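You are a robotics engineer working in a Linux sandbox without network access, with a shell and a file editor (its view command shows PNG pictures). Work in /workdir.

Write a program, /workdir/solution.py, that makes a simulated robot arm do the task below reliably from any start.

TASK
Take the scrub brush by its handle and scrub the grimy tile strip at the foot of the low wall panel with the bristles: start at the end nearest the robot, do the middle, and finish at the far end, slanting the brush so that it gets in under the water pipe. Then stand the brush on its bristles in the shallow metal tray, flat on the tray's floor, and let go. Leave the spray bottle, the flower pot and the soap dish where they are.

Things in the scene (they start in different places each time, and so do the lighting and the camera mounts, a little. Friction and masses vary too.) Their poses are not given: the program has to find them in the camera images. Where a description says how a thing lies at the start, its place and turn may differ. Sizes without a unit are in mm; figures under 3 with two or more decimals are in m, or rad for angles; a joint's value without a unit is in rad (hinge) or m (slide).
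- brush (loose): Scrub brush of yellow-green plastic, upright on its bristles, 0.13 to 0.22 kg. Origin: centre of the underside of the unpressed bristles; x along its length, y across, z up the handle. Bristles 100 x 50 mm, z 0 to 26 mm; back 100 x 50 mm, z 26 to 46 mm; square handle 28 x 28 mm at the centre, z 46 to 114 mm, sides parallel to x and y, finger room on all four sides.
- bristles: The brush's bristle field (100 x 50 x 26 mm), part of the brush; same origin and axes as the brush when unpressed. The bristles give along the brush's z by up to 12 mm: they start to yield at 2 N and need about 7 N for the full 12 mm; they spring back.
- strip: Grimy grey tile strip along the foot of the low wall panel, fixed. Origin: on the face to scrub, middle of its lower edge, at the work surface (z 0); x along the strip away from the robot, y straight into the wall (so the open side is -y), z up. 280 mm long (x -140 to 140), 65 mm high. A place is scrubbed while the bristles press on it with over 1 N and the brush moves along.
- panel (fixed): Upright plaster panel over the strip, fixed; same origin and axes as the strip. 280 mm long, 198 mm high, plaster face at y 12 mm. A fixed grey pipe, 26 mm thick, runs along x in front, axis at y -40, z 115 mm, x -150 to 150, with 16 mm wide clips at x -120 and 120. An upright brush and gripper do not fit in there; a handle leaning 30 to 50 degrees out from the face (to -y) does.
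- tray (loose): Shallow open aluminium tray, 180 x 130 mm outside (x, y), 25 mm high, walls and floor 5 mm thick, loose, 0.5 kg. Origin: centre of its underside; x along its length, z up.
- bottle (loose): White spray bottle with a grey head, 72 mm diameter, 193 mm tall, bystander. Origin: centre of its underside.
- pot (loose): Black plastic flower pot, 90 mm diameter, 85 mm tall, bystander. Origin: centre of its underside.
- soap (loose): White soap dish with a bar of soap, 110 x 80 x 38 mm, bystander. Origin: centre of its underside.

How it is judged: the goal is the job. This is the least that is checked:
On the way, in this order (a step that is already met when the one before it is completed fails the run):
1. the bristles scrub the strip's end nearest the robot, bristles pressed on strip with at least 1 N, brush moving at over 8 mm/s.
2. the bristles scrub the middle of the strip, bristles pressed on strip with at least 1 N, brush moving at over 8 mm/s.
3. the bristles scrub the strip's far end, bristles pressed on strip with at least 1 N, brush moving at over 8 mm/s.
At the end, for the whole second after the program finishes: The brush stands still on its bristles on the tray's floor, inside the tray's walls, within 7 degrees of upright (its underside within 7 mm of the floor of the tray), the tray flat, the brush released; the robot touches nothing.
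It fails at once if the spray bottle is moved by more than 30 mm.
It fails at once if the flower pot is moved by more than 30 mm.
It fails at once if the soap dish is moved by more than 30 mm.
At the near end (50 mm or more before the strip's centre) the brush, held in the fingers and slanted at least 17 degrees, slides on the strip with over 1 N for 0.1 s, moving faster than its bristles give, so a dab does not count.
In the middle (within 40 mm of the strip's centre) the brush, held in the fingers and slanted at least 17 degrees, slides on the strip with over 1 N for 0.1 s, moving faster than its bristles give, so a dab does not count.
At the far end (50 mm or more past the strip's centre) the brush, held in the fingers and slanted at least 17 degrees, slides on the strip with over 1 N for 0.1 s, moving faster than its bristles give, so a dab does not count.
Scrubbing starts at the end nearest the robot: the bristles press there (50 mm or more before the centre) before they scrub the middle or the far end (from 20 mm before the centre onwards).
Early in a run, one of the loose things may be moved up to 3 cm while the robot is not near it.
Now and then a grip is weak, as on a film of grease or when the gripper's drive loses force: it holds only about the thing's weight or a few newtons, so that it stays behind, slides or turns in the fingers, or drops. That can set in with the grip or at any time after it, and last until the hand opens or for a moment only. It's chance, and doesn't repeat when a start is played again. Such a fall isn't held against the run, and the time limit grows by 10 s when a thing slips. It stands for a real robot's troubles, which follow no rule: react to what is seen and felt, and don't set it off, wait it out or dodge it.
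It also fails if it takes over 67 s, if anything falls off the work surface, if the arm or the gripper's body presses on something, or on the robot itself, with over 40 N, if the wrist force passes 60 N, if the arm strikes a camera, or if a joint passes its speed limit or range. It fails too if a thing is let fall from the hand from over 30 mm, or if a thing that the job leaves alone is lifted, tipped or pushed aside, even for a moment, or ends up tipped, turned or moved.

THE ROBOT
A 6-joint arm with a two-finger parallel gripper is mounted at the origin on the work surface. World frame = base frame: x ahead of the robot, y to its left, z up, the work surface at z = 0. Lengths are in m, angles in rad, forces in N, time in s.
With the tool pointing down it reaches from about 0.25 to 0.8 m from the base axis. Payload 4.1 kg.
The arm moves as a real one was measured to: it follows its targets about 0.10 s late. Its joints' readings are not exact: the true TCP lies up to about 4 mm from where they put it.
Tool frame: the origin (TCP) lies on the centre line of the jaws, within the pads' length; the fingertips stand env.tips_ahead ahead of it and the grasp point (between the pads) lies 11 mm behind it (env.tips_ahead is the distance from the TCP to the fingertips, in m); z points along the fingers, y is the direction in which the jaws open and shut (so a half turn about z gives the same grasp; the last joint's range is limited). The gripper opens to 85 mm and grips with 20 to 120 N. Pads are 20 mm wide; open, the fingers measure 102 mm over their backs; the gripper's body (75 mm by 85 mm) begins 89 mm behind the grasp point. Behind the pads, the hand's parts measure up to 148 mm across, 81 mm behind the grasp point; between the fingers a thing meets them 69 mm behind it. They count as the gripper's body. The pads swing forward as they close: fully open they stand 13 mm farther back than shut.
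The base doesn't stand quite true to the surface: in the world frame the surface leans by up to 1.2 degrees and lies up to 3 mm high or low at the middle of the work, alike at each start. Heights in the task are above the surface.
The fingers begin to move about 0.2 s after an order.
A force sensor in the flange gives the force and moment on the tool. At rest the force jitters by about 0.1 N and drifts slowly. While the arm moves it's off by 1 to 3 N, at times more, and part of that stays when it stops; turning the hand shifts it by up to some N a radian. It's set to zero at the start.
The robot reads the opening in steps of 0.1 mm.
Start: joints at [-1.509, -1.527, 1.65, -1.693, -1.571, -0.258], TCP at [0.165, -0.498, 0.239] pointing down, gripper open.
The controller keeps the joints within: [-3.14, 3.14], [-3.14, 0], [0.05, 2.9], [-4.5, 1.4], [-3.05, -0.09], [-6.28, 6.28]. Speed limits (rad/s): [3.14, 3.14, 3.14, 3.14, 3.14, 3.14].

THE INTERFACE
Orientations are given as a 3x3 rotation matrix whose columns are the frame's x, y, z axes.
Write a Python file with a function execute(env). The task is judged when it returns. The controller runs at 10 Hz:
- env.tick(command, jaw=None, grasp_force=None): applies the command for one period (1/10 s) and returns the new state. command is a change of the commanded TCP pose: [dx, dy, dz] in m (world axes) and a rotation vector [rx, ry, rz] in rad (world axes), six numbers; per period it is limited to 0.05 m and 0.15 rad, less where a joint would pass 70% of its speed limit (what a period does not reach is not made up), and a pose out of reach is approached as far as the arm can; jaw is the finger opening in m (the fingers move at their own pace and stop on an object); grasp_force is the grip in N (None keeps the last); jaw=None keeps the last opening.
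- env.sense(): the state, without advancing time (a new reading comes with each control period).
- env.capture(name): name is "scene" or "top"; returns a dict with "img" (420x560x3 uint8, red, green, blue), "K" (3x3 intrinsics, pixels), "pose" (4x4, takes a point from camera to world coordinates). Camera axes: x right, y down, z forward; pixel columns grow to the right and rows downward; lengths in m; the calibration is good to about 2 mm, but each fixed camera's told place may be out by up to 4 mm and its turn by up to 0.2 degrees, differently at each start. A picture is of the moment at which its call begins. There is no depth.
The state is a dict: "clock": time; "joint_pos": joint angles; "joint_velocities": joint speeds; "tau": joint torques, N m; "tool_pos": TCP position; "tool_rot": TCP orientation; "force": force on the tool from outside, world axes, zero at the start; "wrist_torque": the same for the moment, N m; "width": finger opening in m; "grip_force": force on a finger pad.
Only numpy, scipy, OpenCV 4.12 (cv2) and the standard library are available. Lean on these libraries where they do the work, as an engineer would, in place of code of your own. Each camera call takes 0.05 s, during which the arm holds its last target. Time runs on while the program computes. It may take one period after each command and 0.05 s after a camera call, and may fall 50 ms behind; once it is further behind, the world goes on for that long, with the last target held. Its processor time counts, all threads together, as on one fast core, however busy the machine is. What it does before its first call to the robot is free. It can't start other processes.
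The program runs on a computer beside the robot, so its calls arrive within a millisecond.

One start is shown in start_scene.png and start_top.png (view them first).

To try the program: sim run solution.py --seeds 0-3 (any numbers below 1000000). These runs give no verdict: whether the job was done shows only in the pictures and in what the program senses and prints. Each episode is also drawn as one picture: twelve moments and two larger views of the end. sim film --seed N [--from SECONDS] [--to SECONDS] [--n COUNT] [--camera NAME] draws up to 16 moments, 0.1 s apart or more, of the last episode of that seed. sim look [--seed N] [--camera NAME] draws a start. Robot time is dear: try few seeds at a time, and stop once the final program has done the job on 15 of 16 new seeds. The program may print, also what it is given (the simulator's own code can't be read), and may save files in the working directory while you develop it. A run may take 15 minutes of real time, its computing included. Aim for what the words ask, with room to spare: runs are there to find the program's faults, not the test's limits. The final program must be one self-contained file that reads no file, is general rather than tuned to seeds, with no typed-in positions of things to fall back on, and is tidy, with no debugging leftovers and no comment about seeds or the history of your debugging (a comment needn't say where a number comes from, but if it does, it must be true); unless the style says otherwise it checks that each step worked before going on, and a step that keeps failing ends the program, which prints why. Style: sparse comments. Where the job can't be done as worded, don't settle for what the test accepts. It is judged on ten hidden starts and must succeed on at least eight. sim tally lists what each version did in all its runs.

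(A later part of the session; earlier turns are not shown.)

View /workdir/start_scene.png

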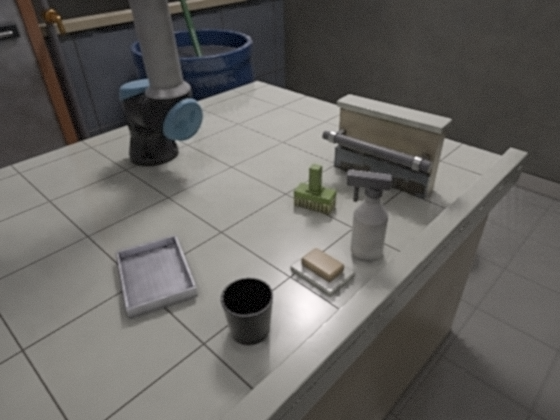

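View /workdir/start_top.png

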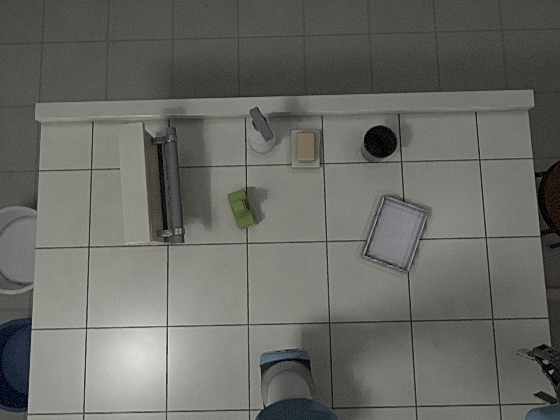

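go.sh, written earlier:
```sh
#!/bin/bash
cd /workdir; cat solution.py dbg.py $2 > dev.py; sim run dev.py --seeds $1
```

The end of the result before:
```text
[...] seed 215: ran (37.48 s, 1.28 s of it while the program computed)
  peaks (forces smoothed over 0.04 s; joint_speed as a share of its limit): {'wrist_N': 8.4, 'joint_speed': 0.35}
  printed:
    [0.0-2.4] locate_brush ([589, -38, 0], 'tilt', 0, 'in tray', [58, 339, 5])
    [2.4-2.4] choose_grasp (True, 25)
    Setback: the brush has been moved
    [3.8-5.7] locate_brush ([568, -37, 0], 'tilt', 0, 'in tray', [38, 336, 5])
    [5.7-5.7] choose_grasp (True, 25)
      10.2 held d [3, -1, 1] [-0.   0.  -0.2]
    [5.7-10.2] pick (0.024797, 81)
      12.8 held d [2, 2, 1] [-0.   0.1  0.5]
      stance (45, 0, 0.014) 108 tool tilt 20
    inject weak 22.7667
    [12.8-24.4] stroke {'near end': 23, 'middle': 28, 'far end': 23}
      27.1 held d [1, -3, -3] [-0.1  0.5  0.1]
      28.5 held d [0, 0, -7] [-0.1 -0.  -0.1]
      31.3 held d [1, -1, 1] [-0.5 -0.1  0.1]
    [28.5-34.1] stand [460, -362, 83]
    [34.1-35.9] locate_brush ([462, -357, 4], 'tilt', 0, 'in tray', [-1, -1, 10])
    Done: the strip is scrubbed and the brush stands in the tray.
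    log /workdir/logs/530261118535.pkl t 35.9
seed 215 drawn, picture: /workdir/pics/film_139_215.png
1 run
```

```bash
cd /workdir && cat > ie.py <<'E'
_S={'n':0}
_tk=_Env.tick
def _tick(s,c,**k):
    r=_tk(s,c,**k); j=_L.get('job')
    if j is not None and getattr(j,'strokes_done',0)==5 and not _S['n']:
        _S['n']=1; print('inject weak',round(s.t,1)); r=dict(r,grip_force=10.0)
    return r
_Env.tick=_tick
E
./go.sh 206 ie.py 2>&1 | tail -42; sim tally | tail -5
```

```text
seed 206: ran (51.18 s, 1.57 s of it while the program computed)
  peaks (forces smoothed over 0.04 s; joint_speed as a share of its limit): {'wrist_N': 7.88, 'joint_speed': 0.35}
  printed:
    [0.0-2.2] locate_brush ([562, -146, -4], 'tilt', 0, 'in tray', [156, 121, 0])
    [2.2-2.2] choose_grasp (True, 0)
      6.7 held d [0, 0, 0] [-0.2 -0.4 -0. ]
    [2.2-6.7] pick (0.026029999999999998, 81)
      9.3 held d [0, -1, 0] [-0.1  0.4 -0.1]
      stance (43, 12, 0.009) 76 tool tilt 44
    inject weak 18.7
    Setback: the grip has gone weak
      20.9 held d [0, 2, 1] [-0.  -0.3  0.1]
      22.4 held d [1, 2, 2] [-0.1 -0.2 -0. ]
    [20.9-25.0] stand [579, 78, 66]
    [25.0-26.9] locate_brush ([579, 79, 0], 'tilt', 0, 'in tray', [243, 336, 2])
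    [26.9-26.9] choose_grasp (True, 0)
      31.3 held d [1, -2, 1] [-0.  -0.2  0. ]
    [26.9-31.3] pick (0.026029999999999998, 79)
      32.9 held d [0, -2, -3] [-0.1  0.4 -0.1]
      stance (43, 12, 0.009) 80 tool tilt 44
    [32.9-38.9] stroke {'near end': 7, 'middle': 8, 'far end': 5}
      41.4 soap moved [9, 1]
      41.4 held d [-1, 2, 1] [-0.  -0.4  0.1]
      42.9 held d [1, -1, 2] [-0.1 -0.  -0.1]
      45.0 held d [0, 2, -1] [-0.4 -0.7 -0.2]
    [42.9-48.1] stand [465, -317, 72]
    [48.1-49.7] locate_brush ([464, -318, -3], 'tilt', 0, 'in tray', [4, -2, 2])
    Done: the strip is scrubbed and the brush stands in the tray.
    log /workdir/logs/605303262178.pkl t 49.7
seed 206 drawn, picture: /workdir/pics/film_140_206.png
1 run
version 18, solution.py: 8 runs, on seeds 208-215; peak wrist force 8 N, highest fall 1 mm, largest shift of a thing to be left alone 0 mm
version 19, dev.py: 1 runs, on seeds 215; peak wrist force 8 N, highest fall 0 mm, largest shift of a thing to be left alone 0 mm
version 20, dev.py: 1 runs, on seeds 215; peak wrist force 8 N, highest fall 0 mm, largest shift of a thing to be left alone 0 mm
version 21, dev.py: 1 runs, on seeds 206; peak wrist force 8 N, highest fall 0 mm, largest shift of a thing to be left alone 0 mm
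The program as it stands hasn't run.
```

```bash
cd /workdir && awk 'length>120' solution.py | wc -l; diff v_second8.py solution.py; md5sum solution.py; sim run solution.py --seeds 216-219
```

```text
0
6a7
> from scipy.ndimage import binary_propagation
348c349
<         if w == 0:
---
>         if green.max() < 2.4:
352c353,354
<         contours, _ = cv2.findContours(np.uint8(zoomed > 1), cv2.RETR_EXTERNAL, cv2.CHAIN_APPROX_NONE)
---
>         plastic = binary_propagation(zoomed > 2.1, mask=zoomed > 1)  # Leaves out faint specks.
>         contours, _ = cv2.findContours(np.uint8(plastic), cv2.RETR_EXTERNAL, cv2.CHAIN_APPROX_NONE)
442,444c444,446
<     spreads = (0.003, 0.012, 0.012), (0.15, 0.01, 0.01)
<     misfit, T = fit_brush(sights, expected, *spreads)
<     if misfit > 0.8:
---
>     shift_sd = 0.003, 0.012, 0.012
>     misfit, T = fit_brush(sights, expected, shift_sd, 0.01)
>     if misfit > 0.7:
449,451c451,455
<         other_misfit, other = min((fit_brush(sights, g, *spreads) for g in guesses[:2]), key=lambda fit: fit[0])
<         if other_misfit < 0.8 * misfit:
<             misfit, T = other_misfit, other
---
>         turned_misfit, turned = min((fit_brush(sights, g, shift_sd, (0.15, 0.01, 0.01)) for g in guesses[:2]),
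>                                     key=lambda fit: fit[0])
>         # A partly hidden outline fits a little better if it may turn, even when nothing has moved.
>         if turned_misfit < misfit * (0.75 if gap(expected, T)[0] < 0.012 else 1.0):
>             misfit, T = turned_misfit, turned
714a719
>         self.strokes_done = 0
923a929
>         self.blocked = [zone for zone, (low, _) in ZONES.items() if far < low + 0.008]
925c931,934
<             counts = self.stroke(stance, far)
---
>             for zone, count in self.stroke(stance, far).items():
>                 if count < 3 and zone not in self.blocked:
>                     raise Setback(f"the bristles did not press on the {zone} of the strip")
>             self.scrubbed = True
929,935c938,941
<         if self.slipped():
<             raise Setback("the brush slipped while scrubbing")
<         self.blocked = [zone for zone, (low, _) in ZONES.items() if far < low + 0.008]
<         for zone, count in counts.items():
<             if count < 3 and zone not in self.blocked:
<                 raise Setback(f"the bristles did not press on the {zone} of the strip")
<         self.scrubbed = True
---
>         before = self.held
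>         if self.slipped() and gap(before, self.held)[1] > np.radians(20):
>             self.scrubbed = False
>             raise Setback("the brush turned in the fingers while scrubbing")
938c944,947
<         """Scrubs to and fro in each zone in turn; returns the periods of pressed sliding in each."""
---
>         """Scrubs to and fro in each zone in turn; returns the periods of pressed sliding in each.
> 
>         After an interruption, the part already done is only passed over once.
>         """
964,965c973,974
<         stops = np.minimum([-REACH, -0.065, -REACH, 0.035, -0.035, far, max(far - 0.043, -REACH), far], far)
<         for a, b in zip(stops, stops[1:]):
---
>         stops = np.clip([-0.065, -REACH, 0.035, -0.035, far, far - 0.043, far][self.strokes_done:], -REACH, far)
>         for a, b in zip([-REACH, *stops], stops):
976a986,987
>             self.strokes_done += 1
>         self.strokes_done = 0
0fdce0c56f53a551158b4c53d51514b3  solution.py
seed 216: ran (35.2 s, 1.7 s of it while the program computed)
  peaks (forces smoothed over 0.04 s; joint_speed as a share of its limit): {'wrist_N': 7.64, 'joint_speed': 0.35}
  printed:
    Setback: the brush has been moved
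    Done: the strip is scrubbed and the brush stands in the tray.
seed 217: ran (34.2 s, 1.8 s of it while the program computed)
  peaks (forces smoothed over 0.04 s; joint_speed as a share of its limit): {'wrist_N': 7.64, 'joint_speed': 0.36}
  printed:
    Done: the strip is scrubbed and the brush stands in the tray.
seed 218: ran (37.4 s, 1.5 s of it while the program computed)
  peaks (forces smoothed over 0.04 s; joint_speed as a share of its limit): {'wrist_N': 7.5, 'joint_speed': 0.36}
  printed:
    Setback: the brush has been moved
    Done: the strip is scrubbed and the brush stands in the tray.
seed 219: ran (37.9 s, 1.7 s of it while the program computed)
  peaks (forces smoothed over 0.04 s; joint_speed as a share of its limit): {'wrist_N': 7.24, 'joint_speed': 0.38}
  printed:
    Setback: the brush has been moved
    Done: the strip is scrubbed and the brush stands in the tray.
seed 216 drawn, picture: /workdir/pics/film_144_216.png
seed 217 drawn, picture: /workdir/pics/film_144_217.png
seed 218 drawn, picture: /workdir/pics/film_144_218.png
seed 219 drawn, picture: /workdir/pics/film_144_219.png
4 run
```

View /workdir/pics/film_144_216.png

View /workdir/pics/film_144_217.png

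View /workdir/pics/film_144_218.png

View /workdir/pics/film_144_219.png

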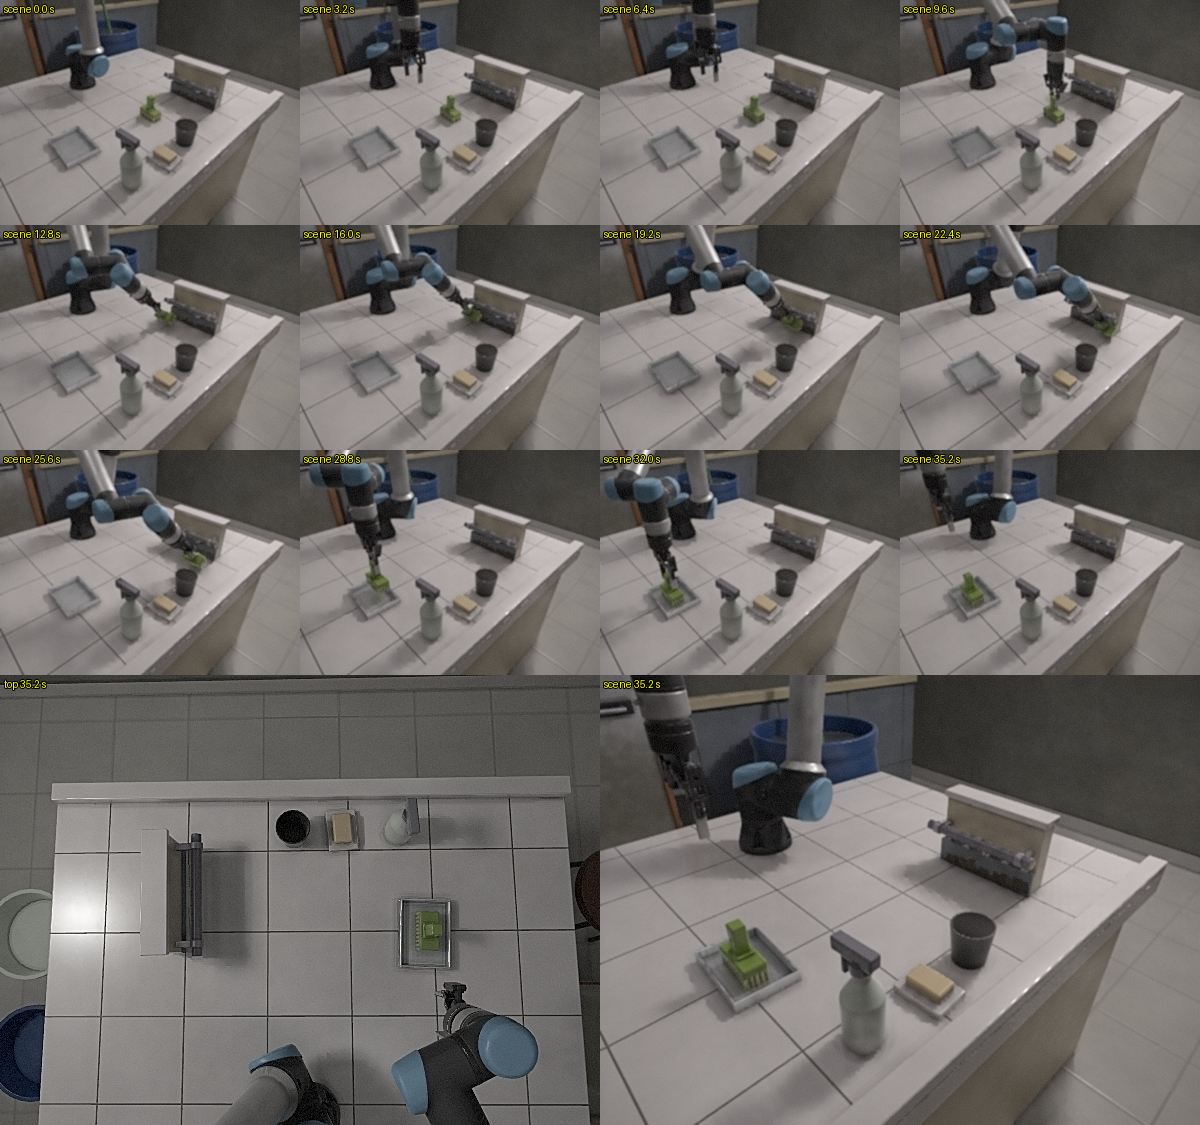

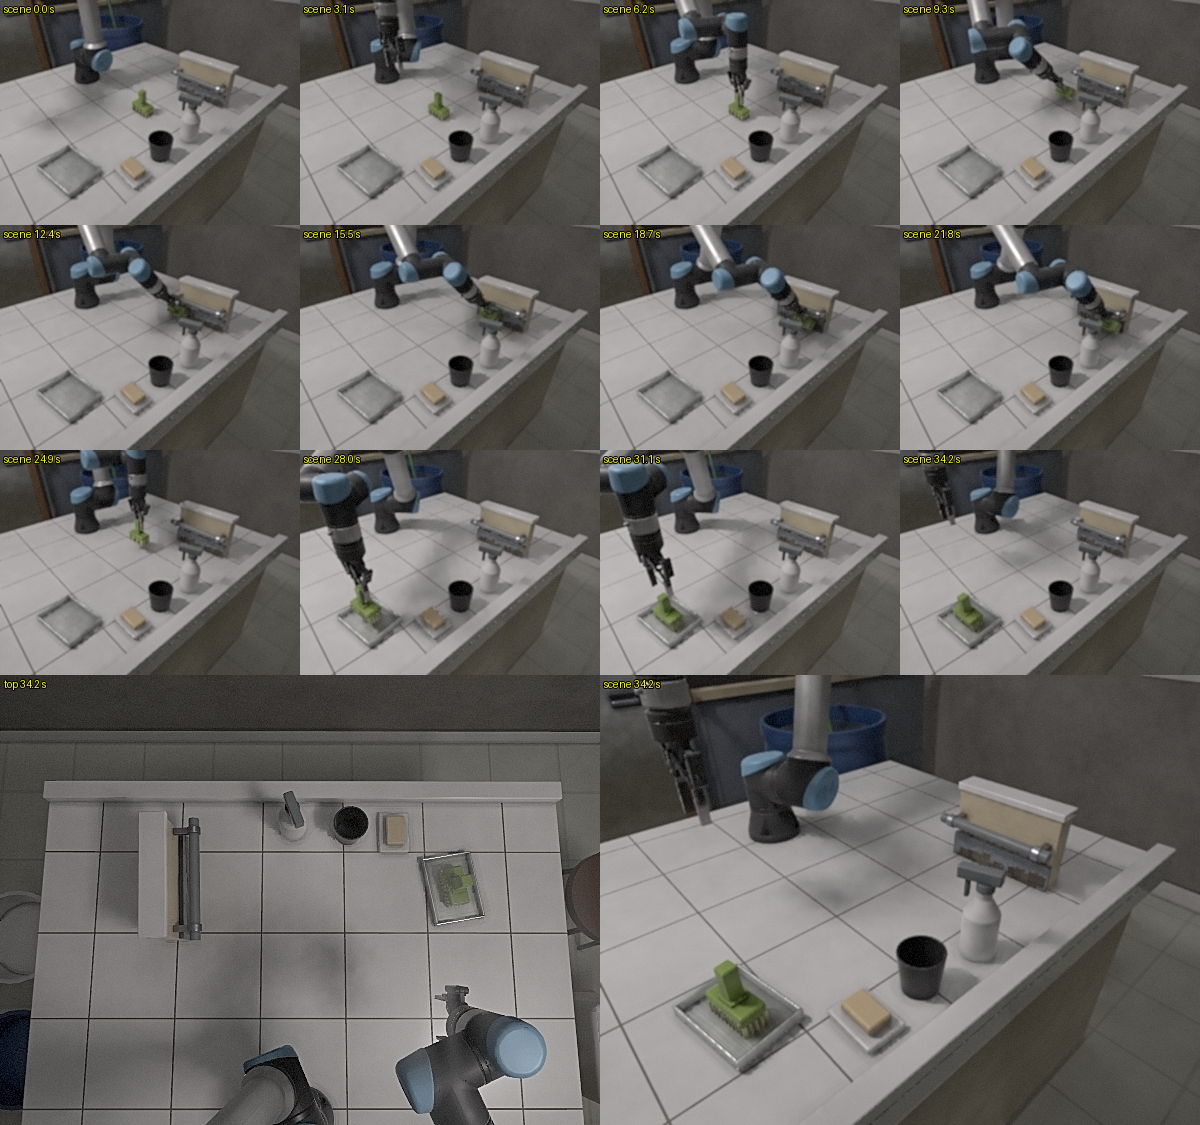

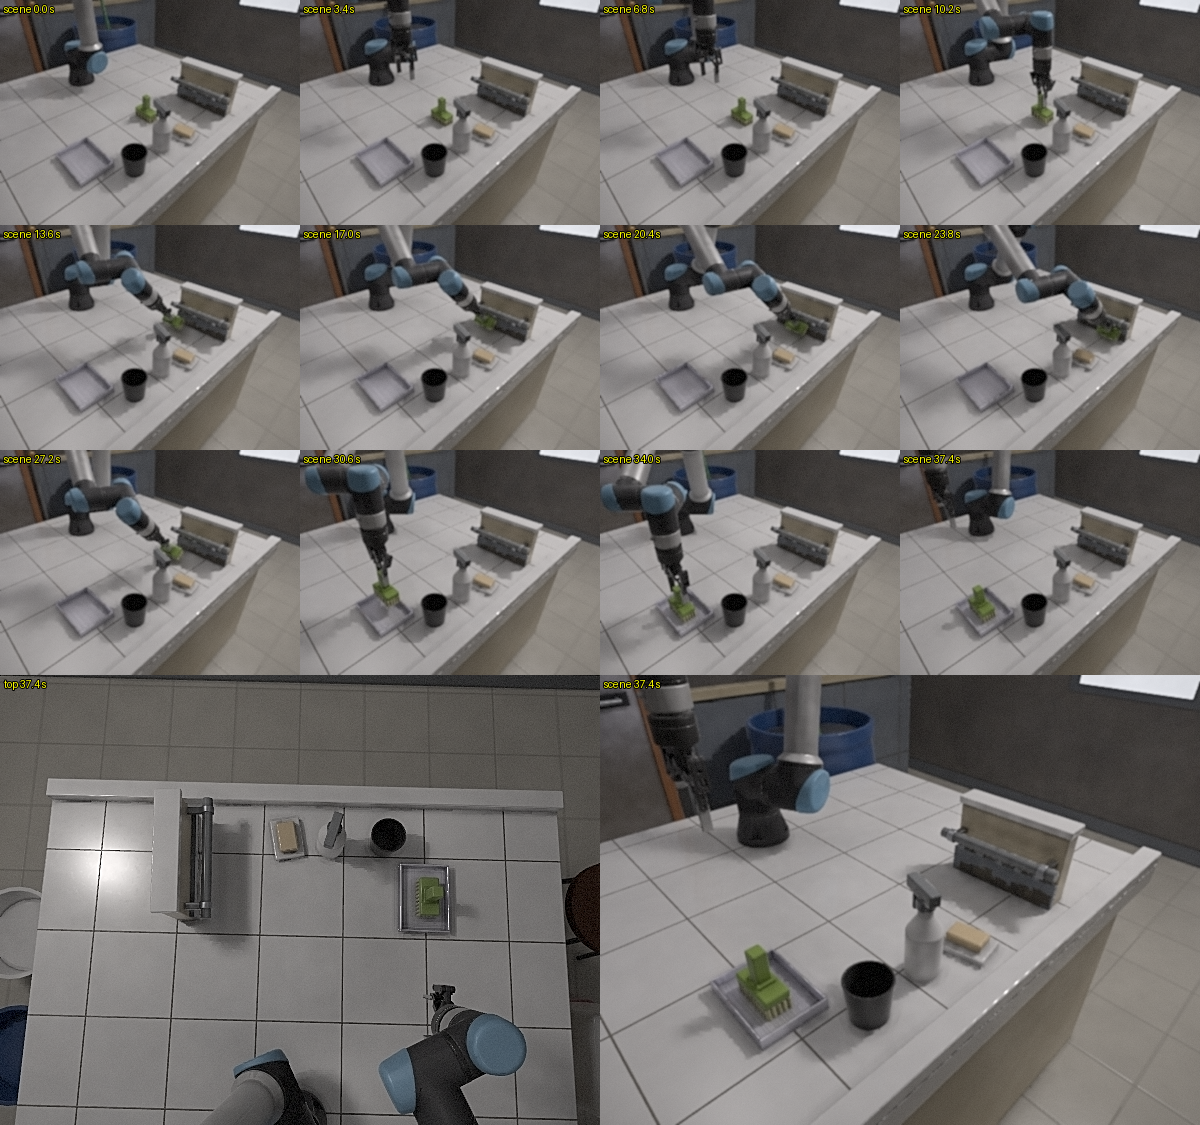

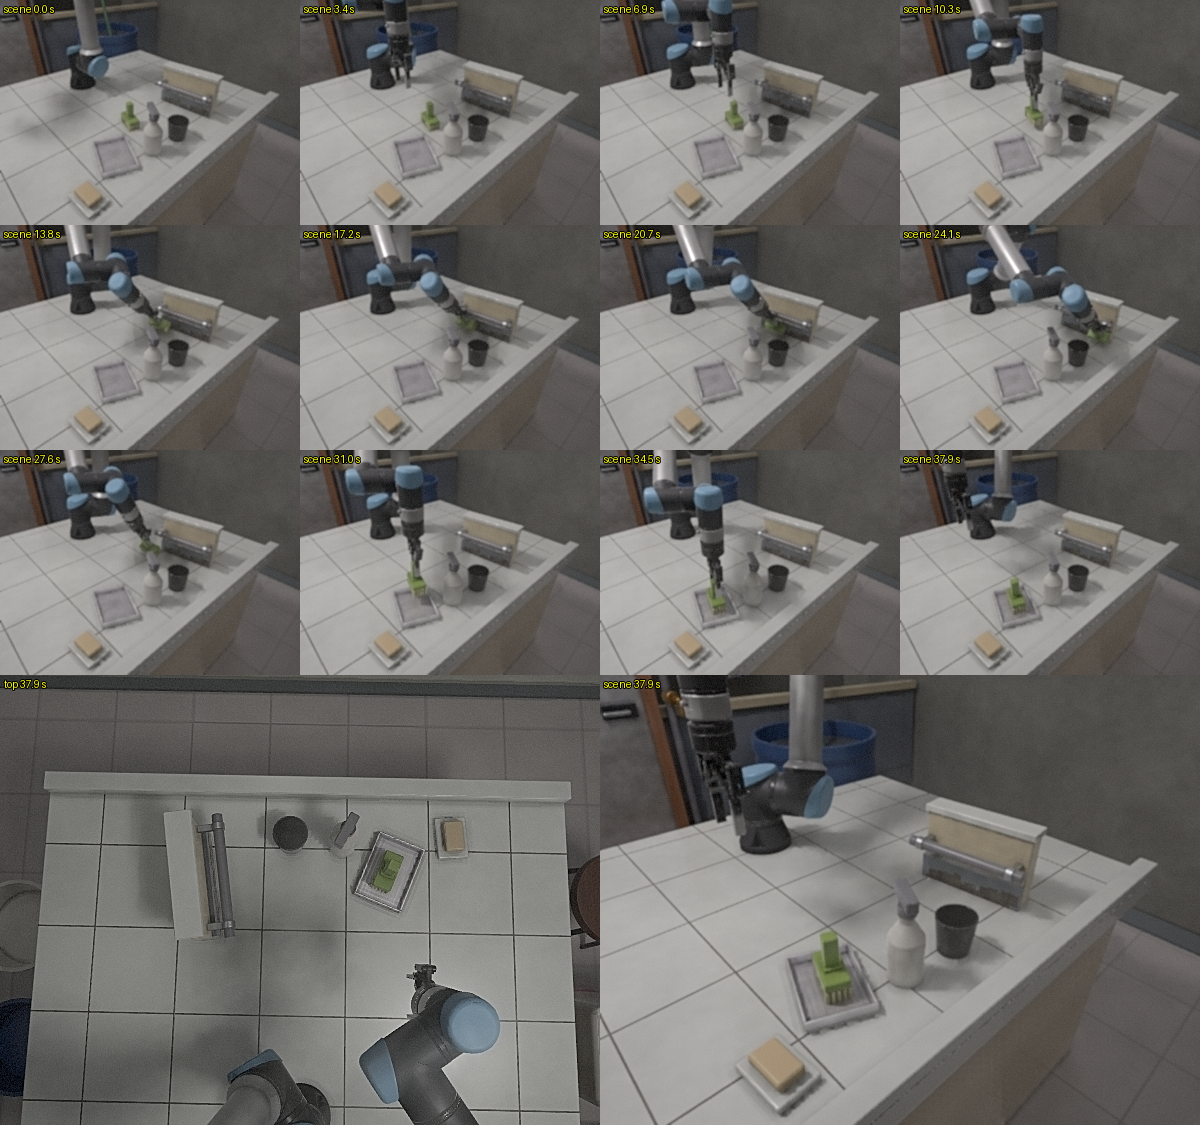

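```bash
cd /workdir && sim run solution.py --seeds 220-223
```

```text
seed 220: ran (38.01 s, 1.81 s of it while the program computed)
  peaks (forces smoothed over 0.04 s; joint_speed as a share of its limit): {'wrist_N': 7.23, 'joint_speed': 0.41}
  printed:
    Setback: the brush has been moved
    Done: the strip is scrubbed and the brush stands in the tray.
seed 221: ran (37.68 s, 2.27 s of it while the program computed)
  peaks (forces smoothed over 0.04 s; joint_speed as a share of its limit): {'wrist_N': 7.72, 'joint_speed': 0.49}
  printed:
    Setback: the brush has been moved
    Stopped: the brush is in the tray, but a bystander blocks the far end of the strip.
seed 222: ran (48.84 s, 1.44 s of it while the program computed)
  peaks (forces smoothed over 0.04 s; joint_speed as a share of its limit): {'wrist_N': 7.86, 'joint_speed': 0.37}
  printed:
    Setback: the grip has gone weak
    Setback: the grip has gone weak
    Done: the strip is scrubbed and the brush stands in the tray.
seed 223: ran (35.59 s, 1.49 s of it while the program computed)
  peaks (forces smoothed over 0.04 s; joint_speed as a share of its limit): {'wrist_N': 7.56, 'joint_speed': 0.39}
  printed:
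    Setback: the brush has been moved
    Done: the strip is scrubbed and the brush stands in the tray.
seed 220 drawn, picture: /workdir/pics/film_148_220.png
seed 221 drawn, picture: /workdir/pics/film_148_221.png
seed 222 drawn, picture: /workdir/pics/film_148_222.png
seed 223 drawn, picture: /workdir/pics/film_148_223.png
4 run
```

View /workdir/pics/film_148_221.png

View /workdir/pics/film_148_220.png

View /workdir/pics/film_148_222.png

View /workdir/pics/film_148_223.png

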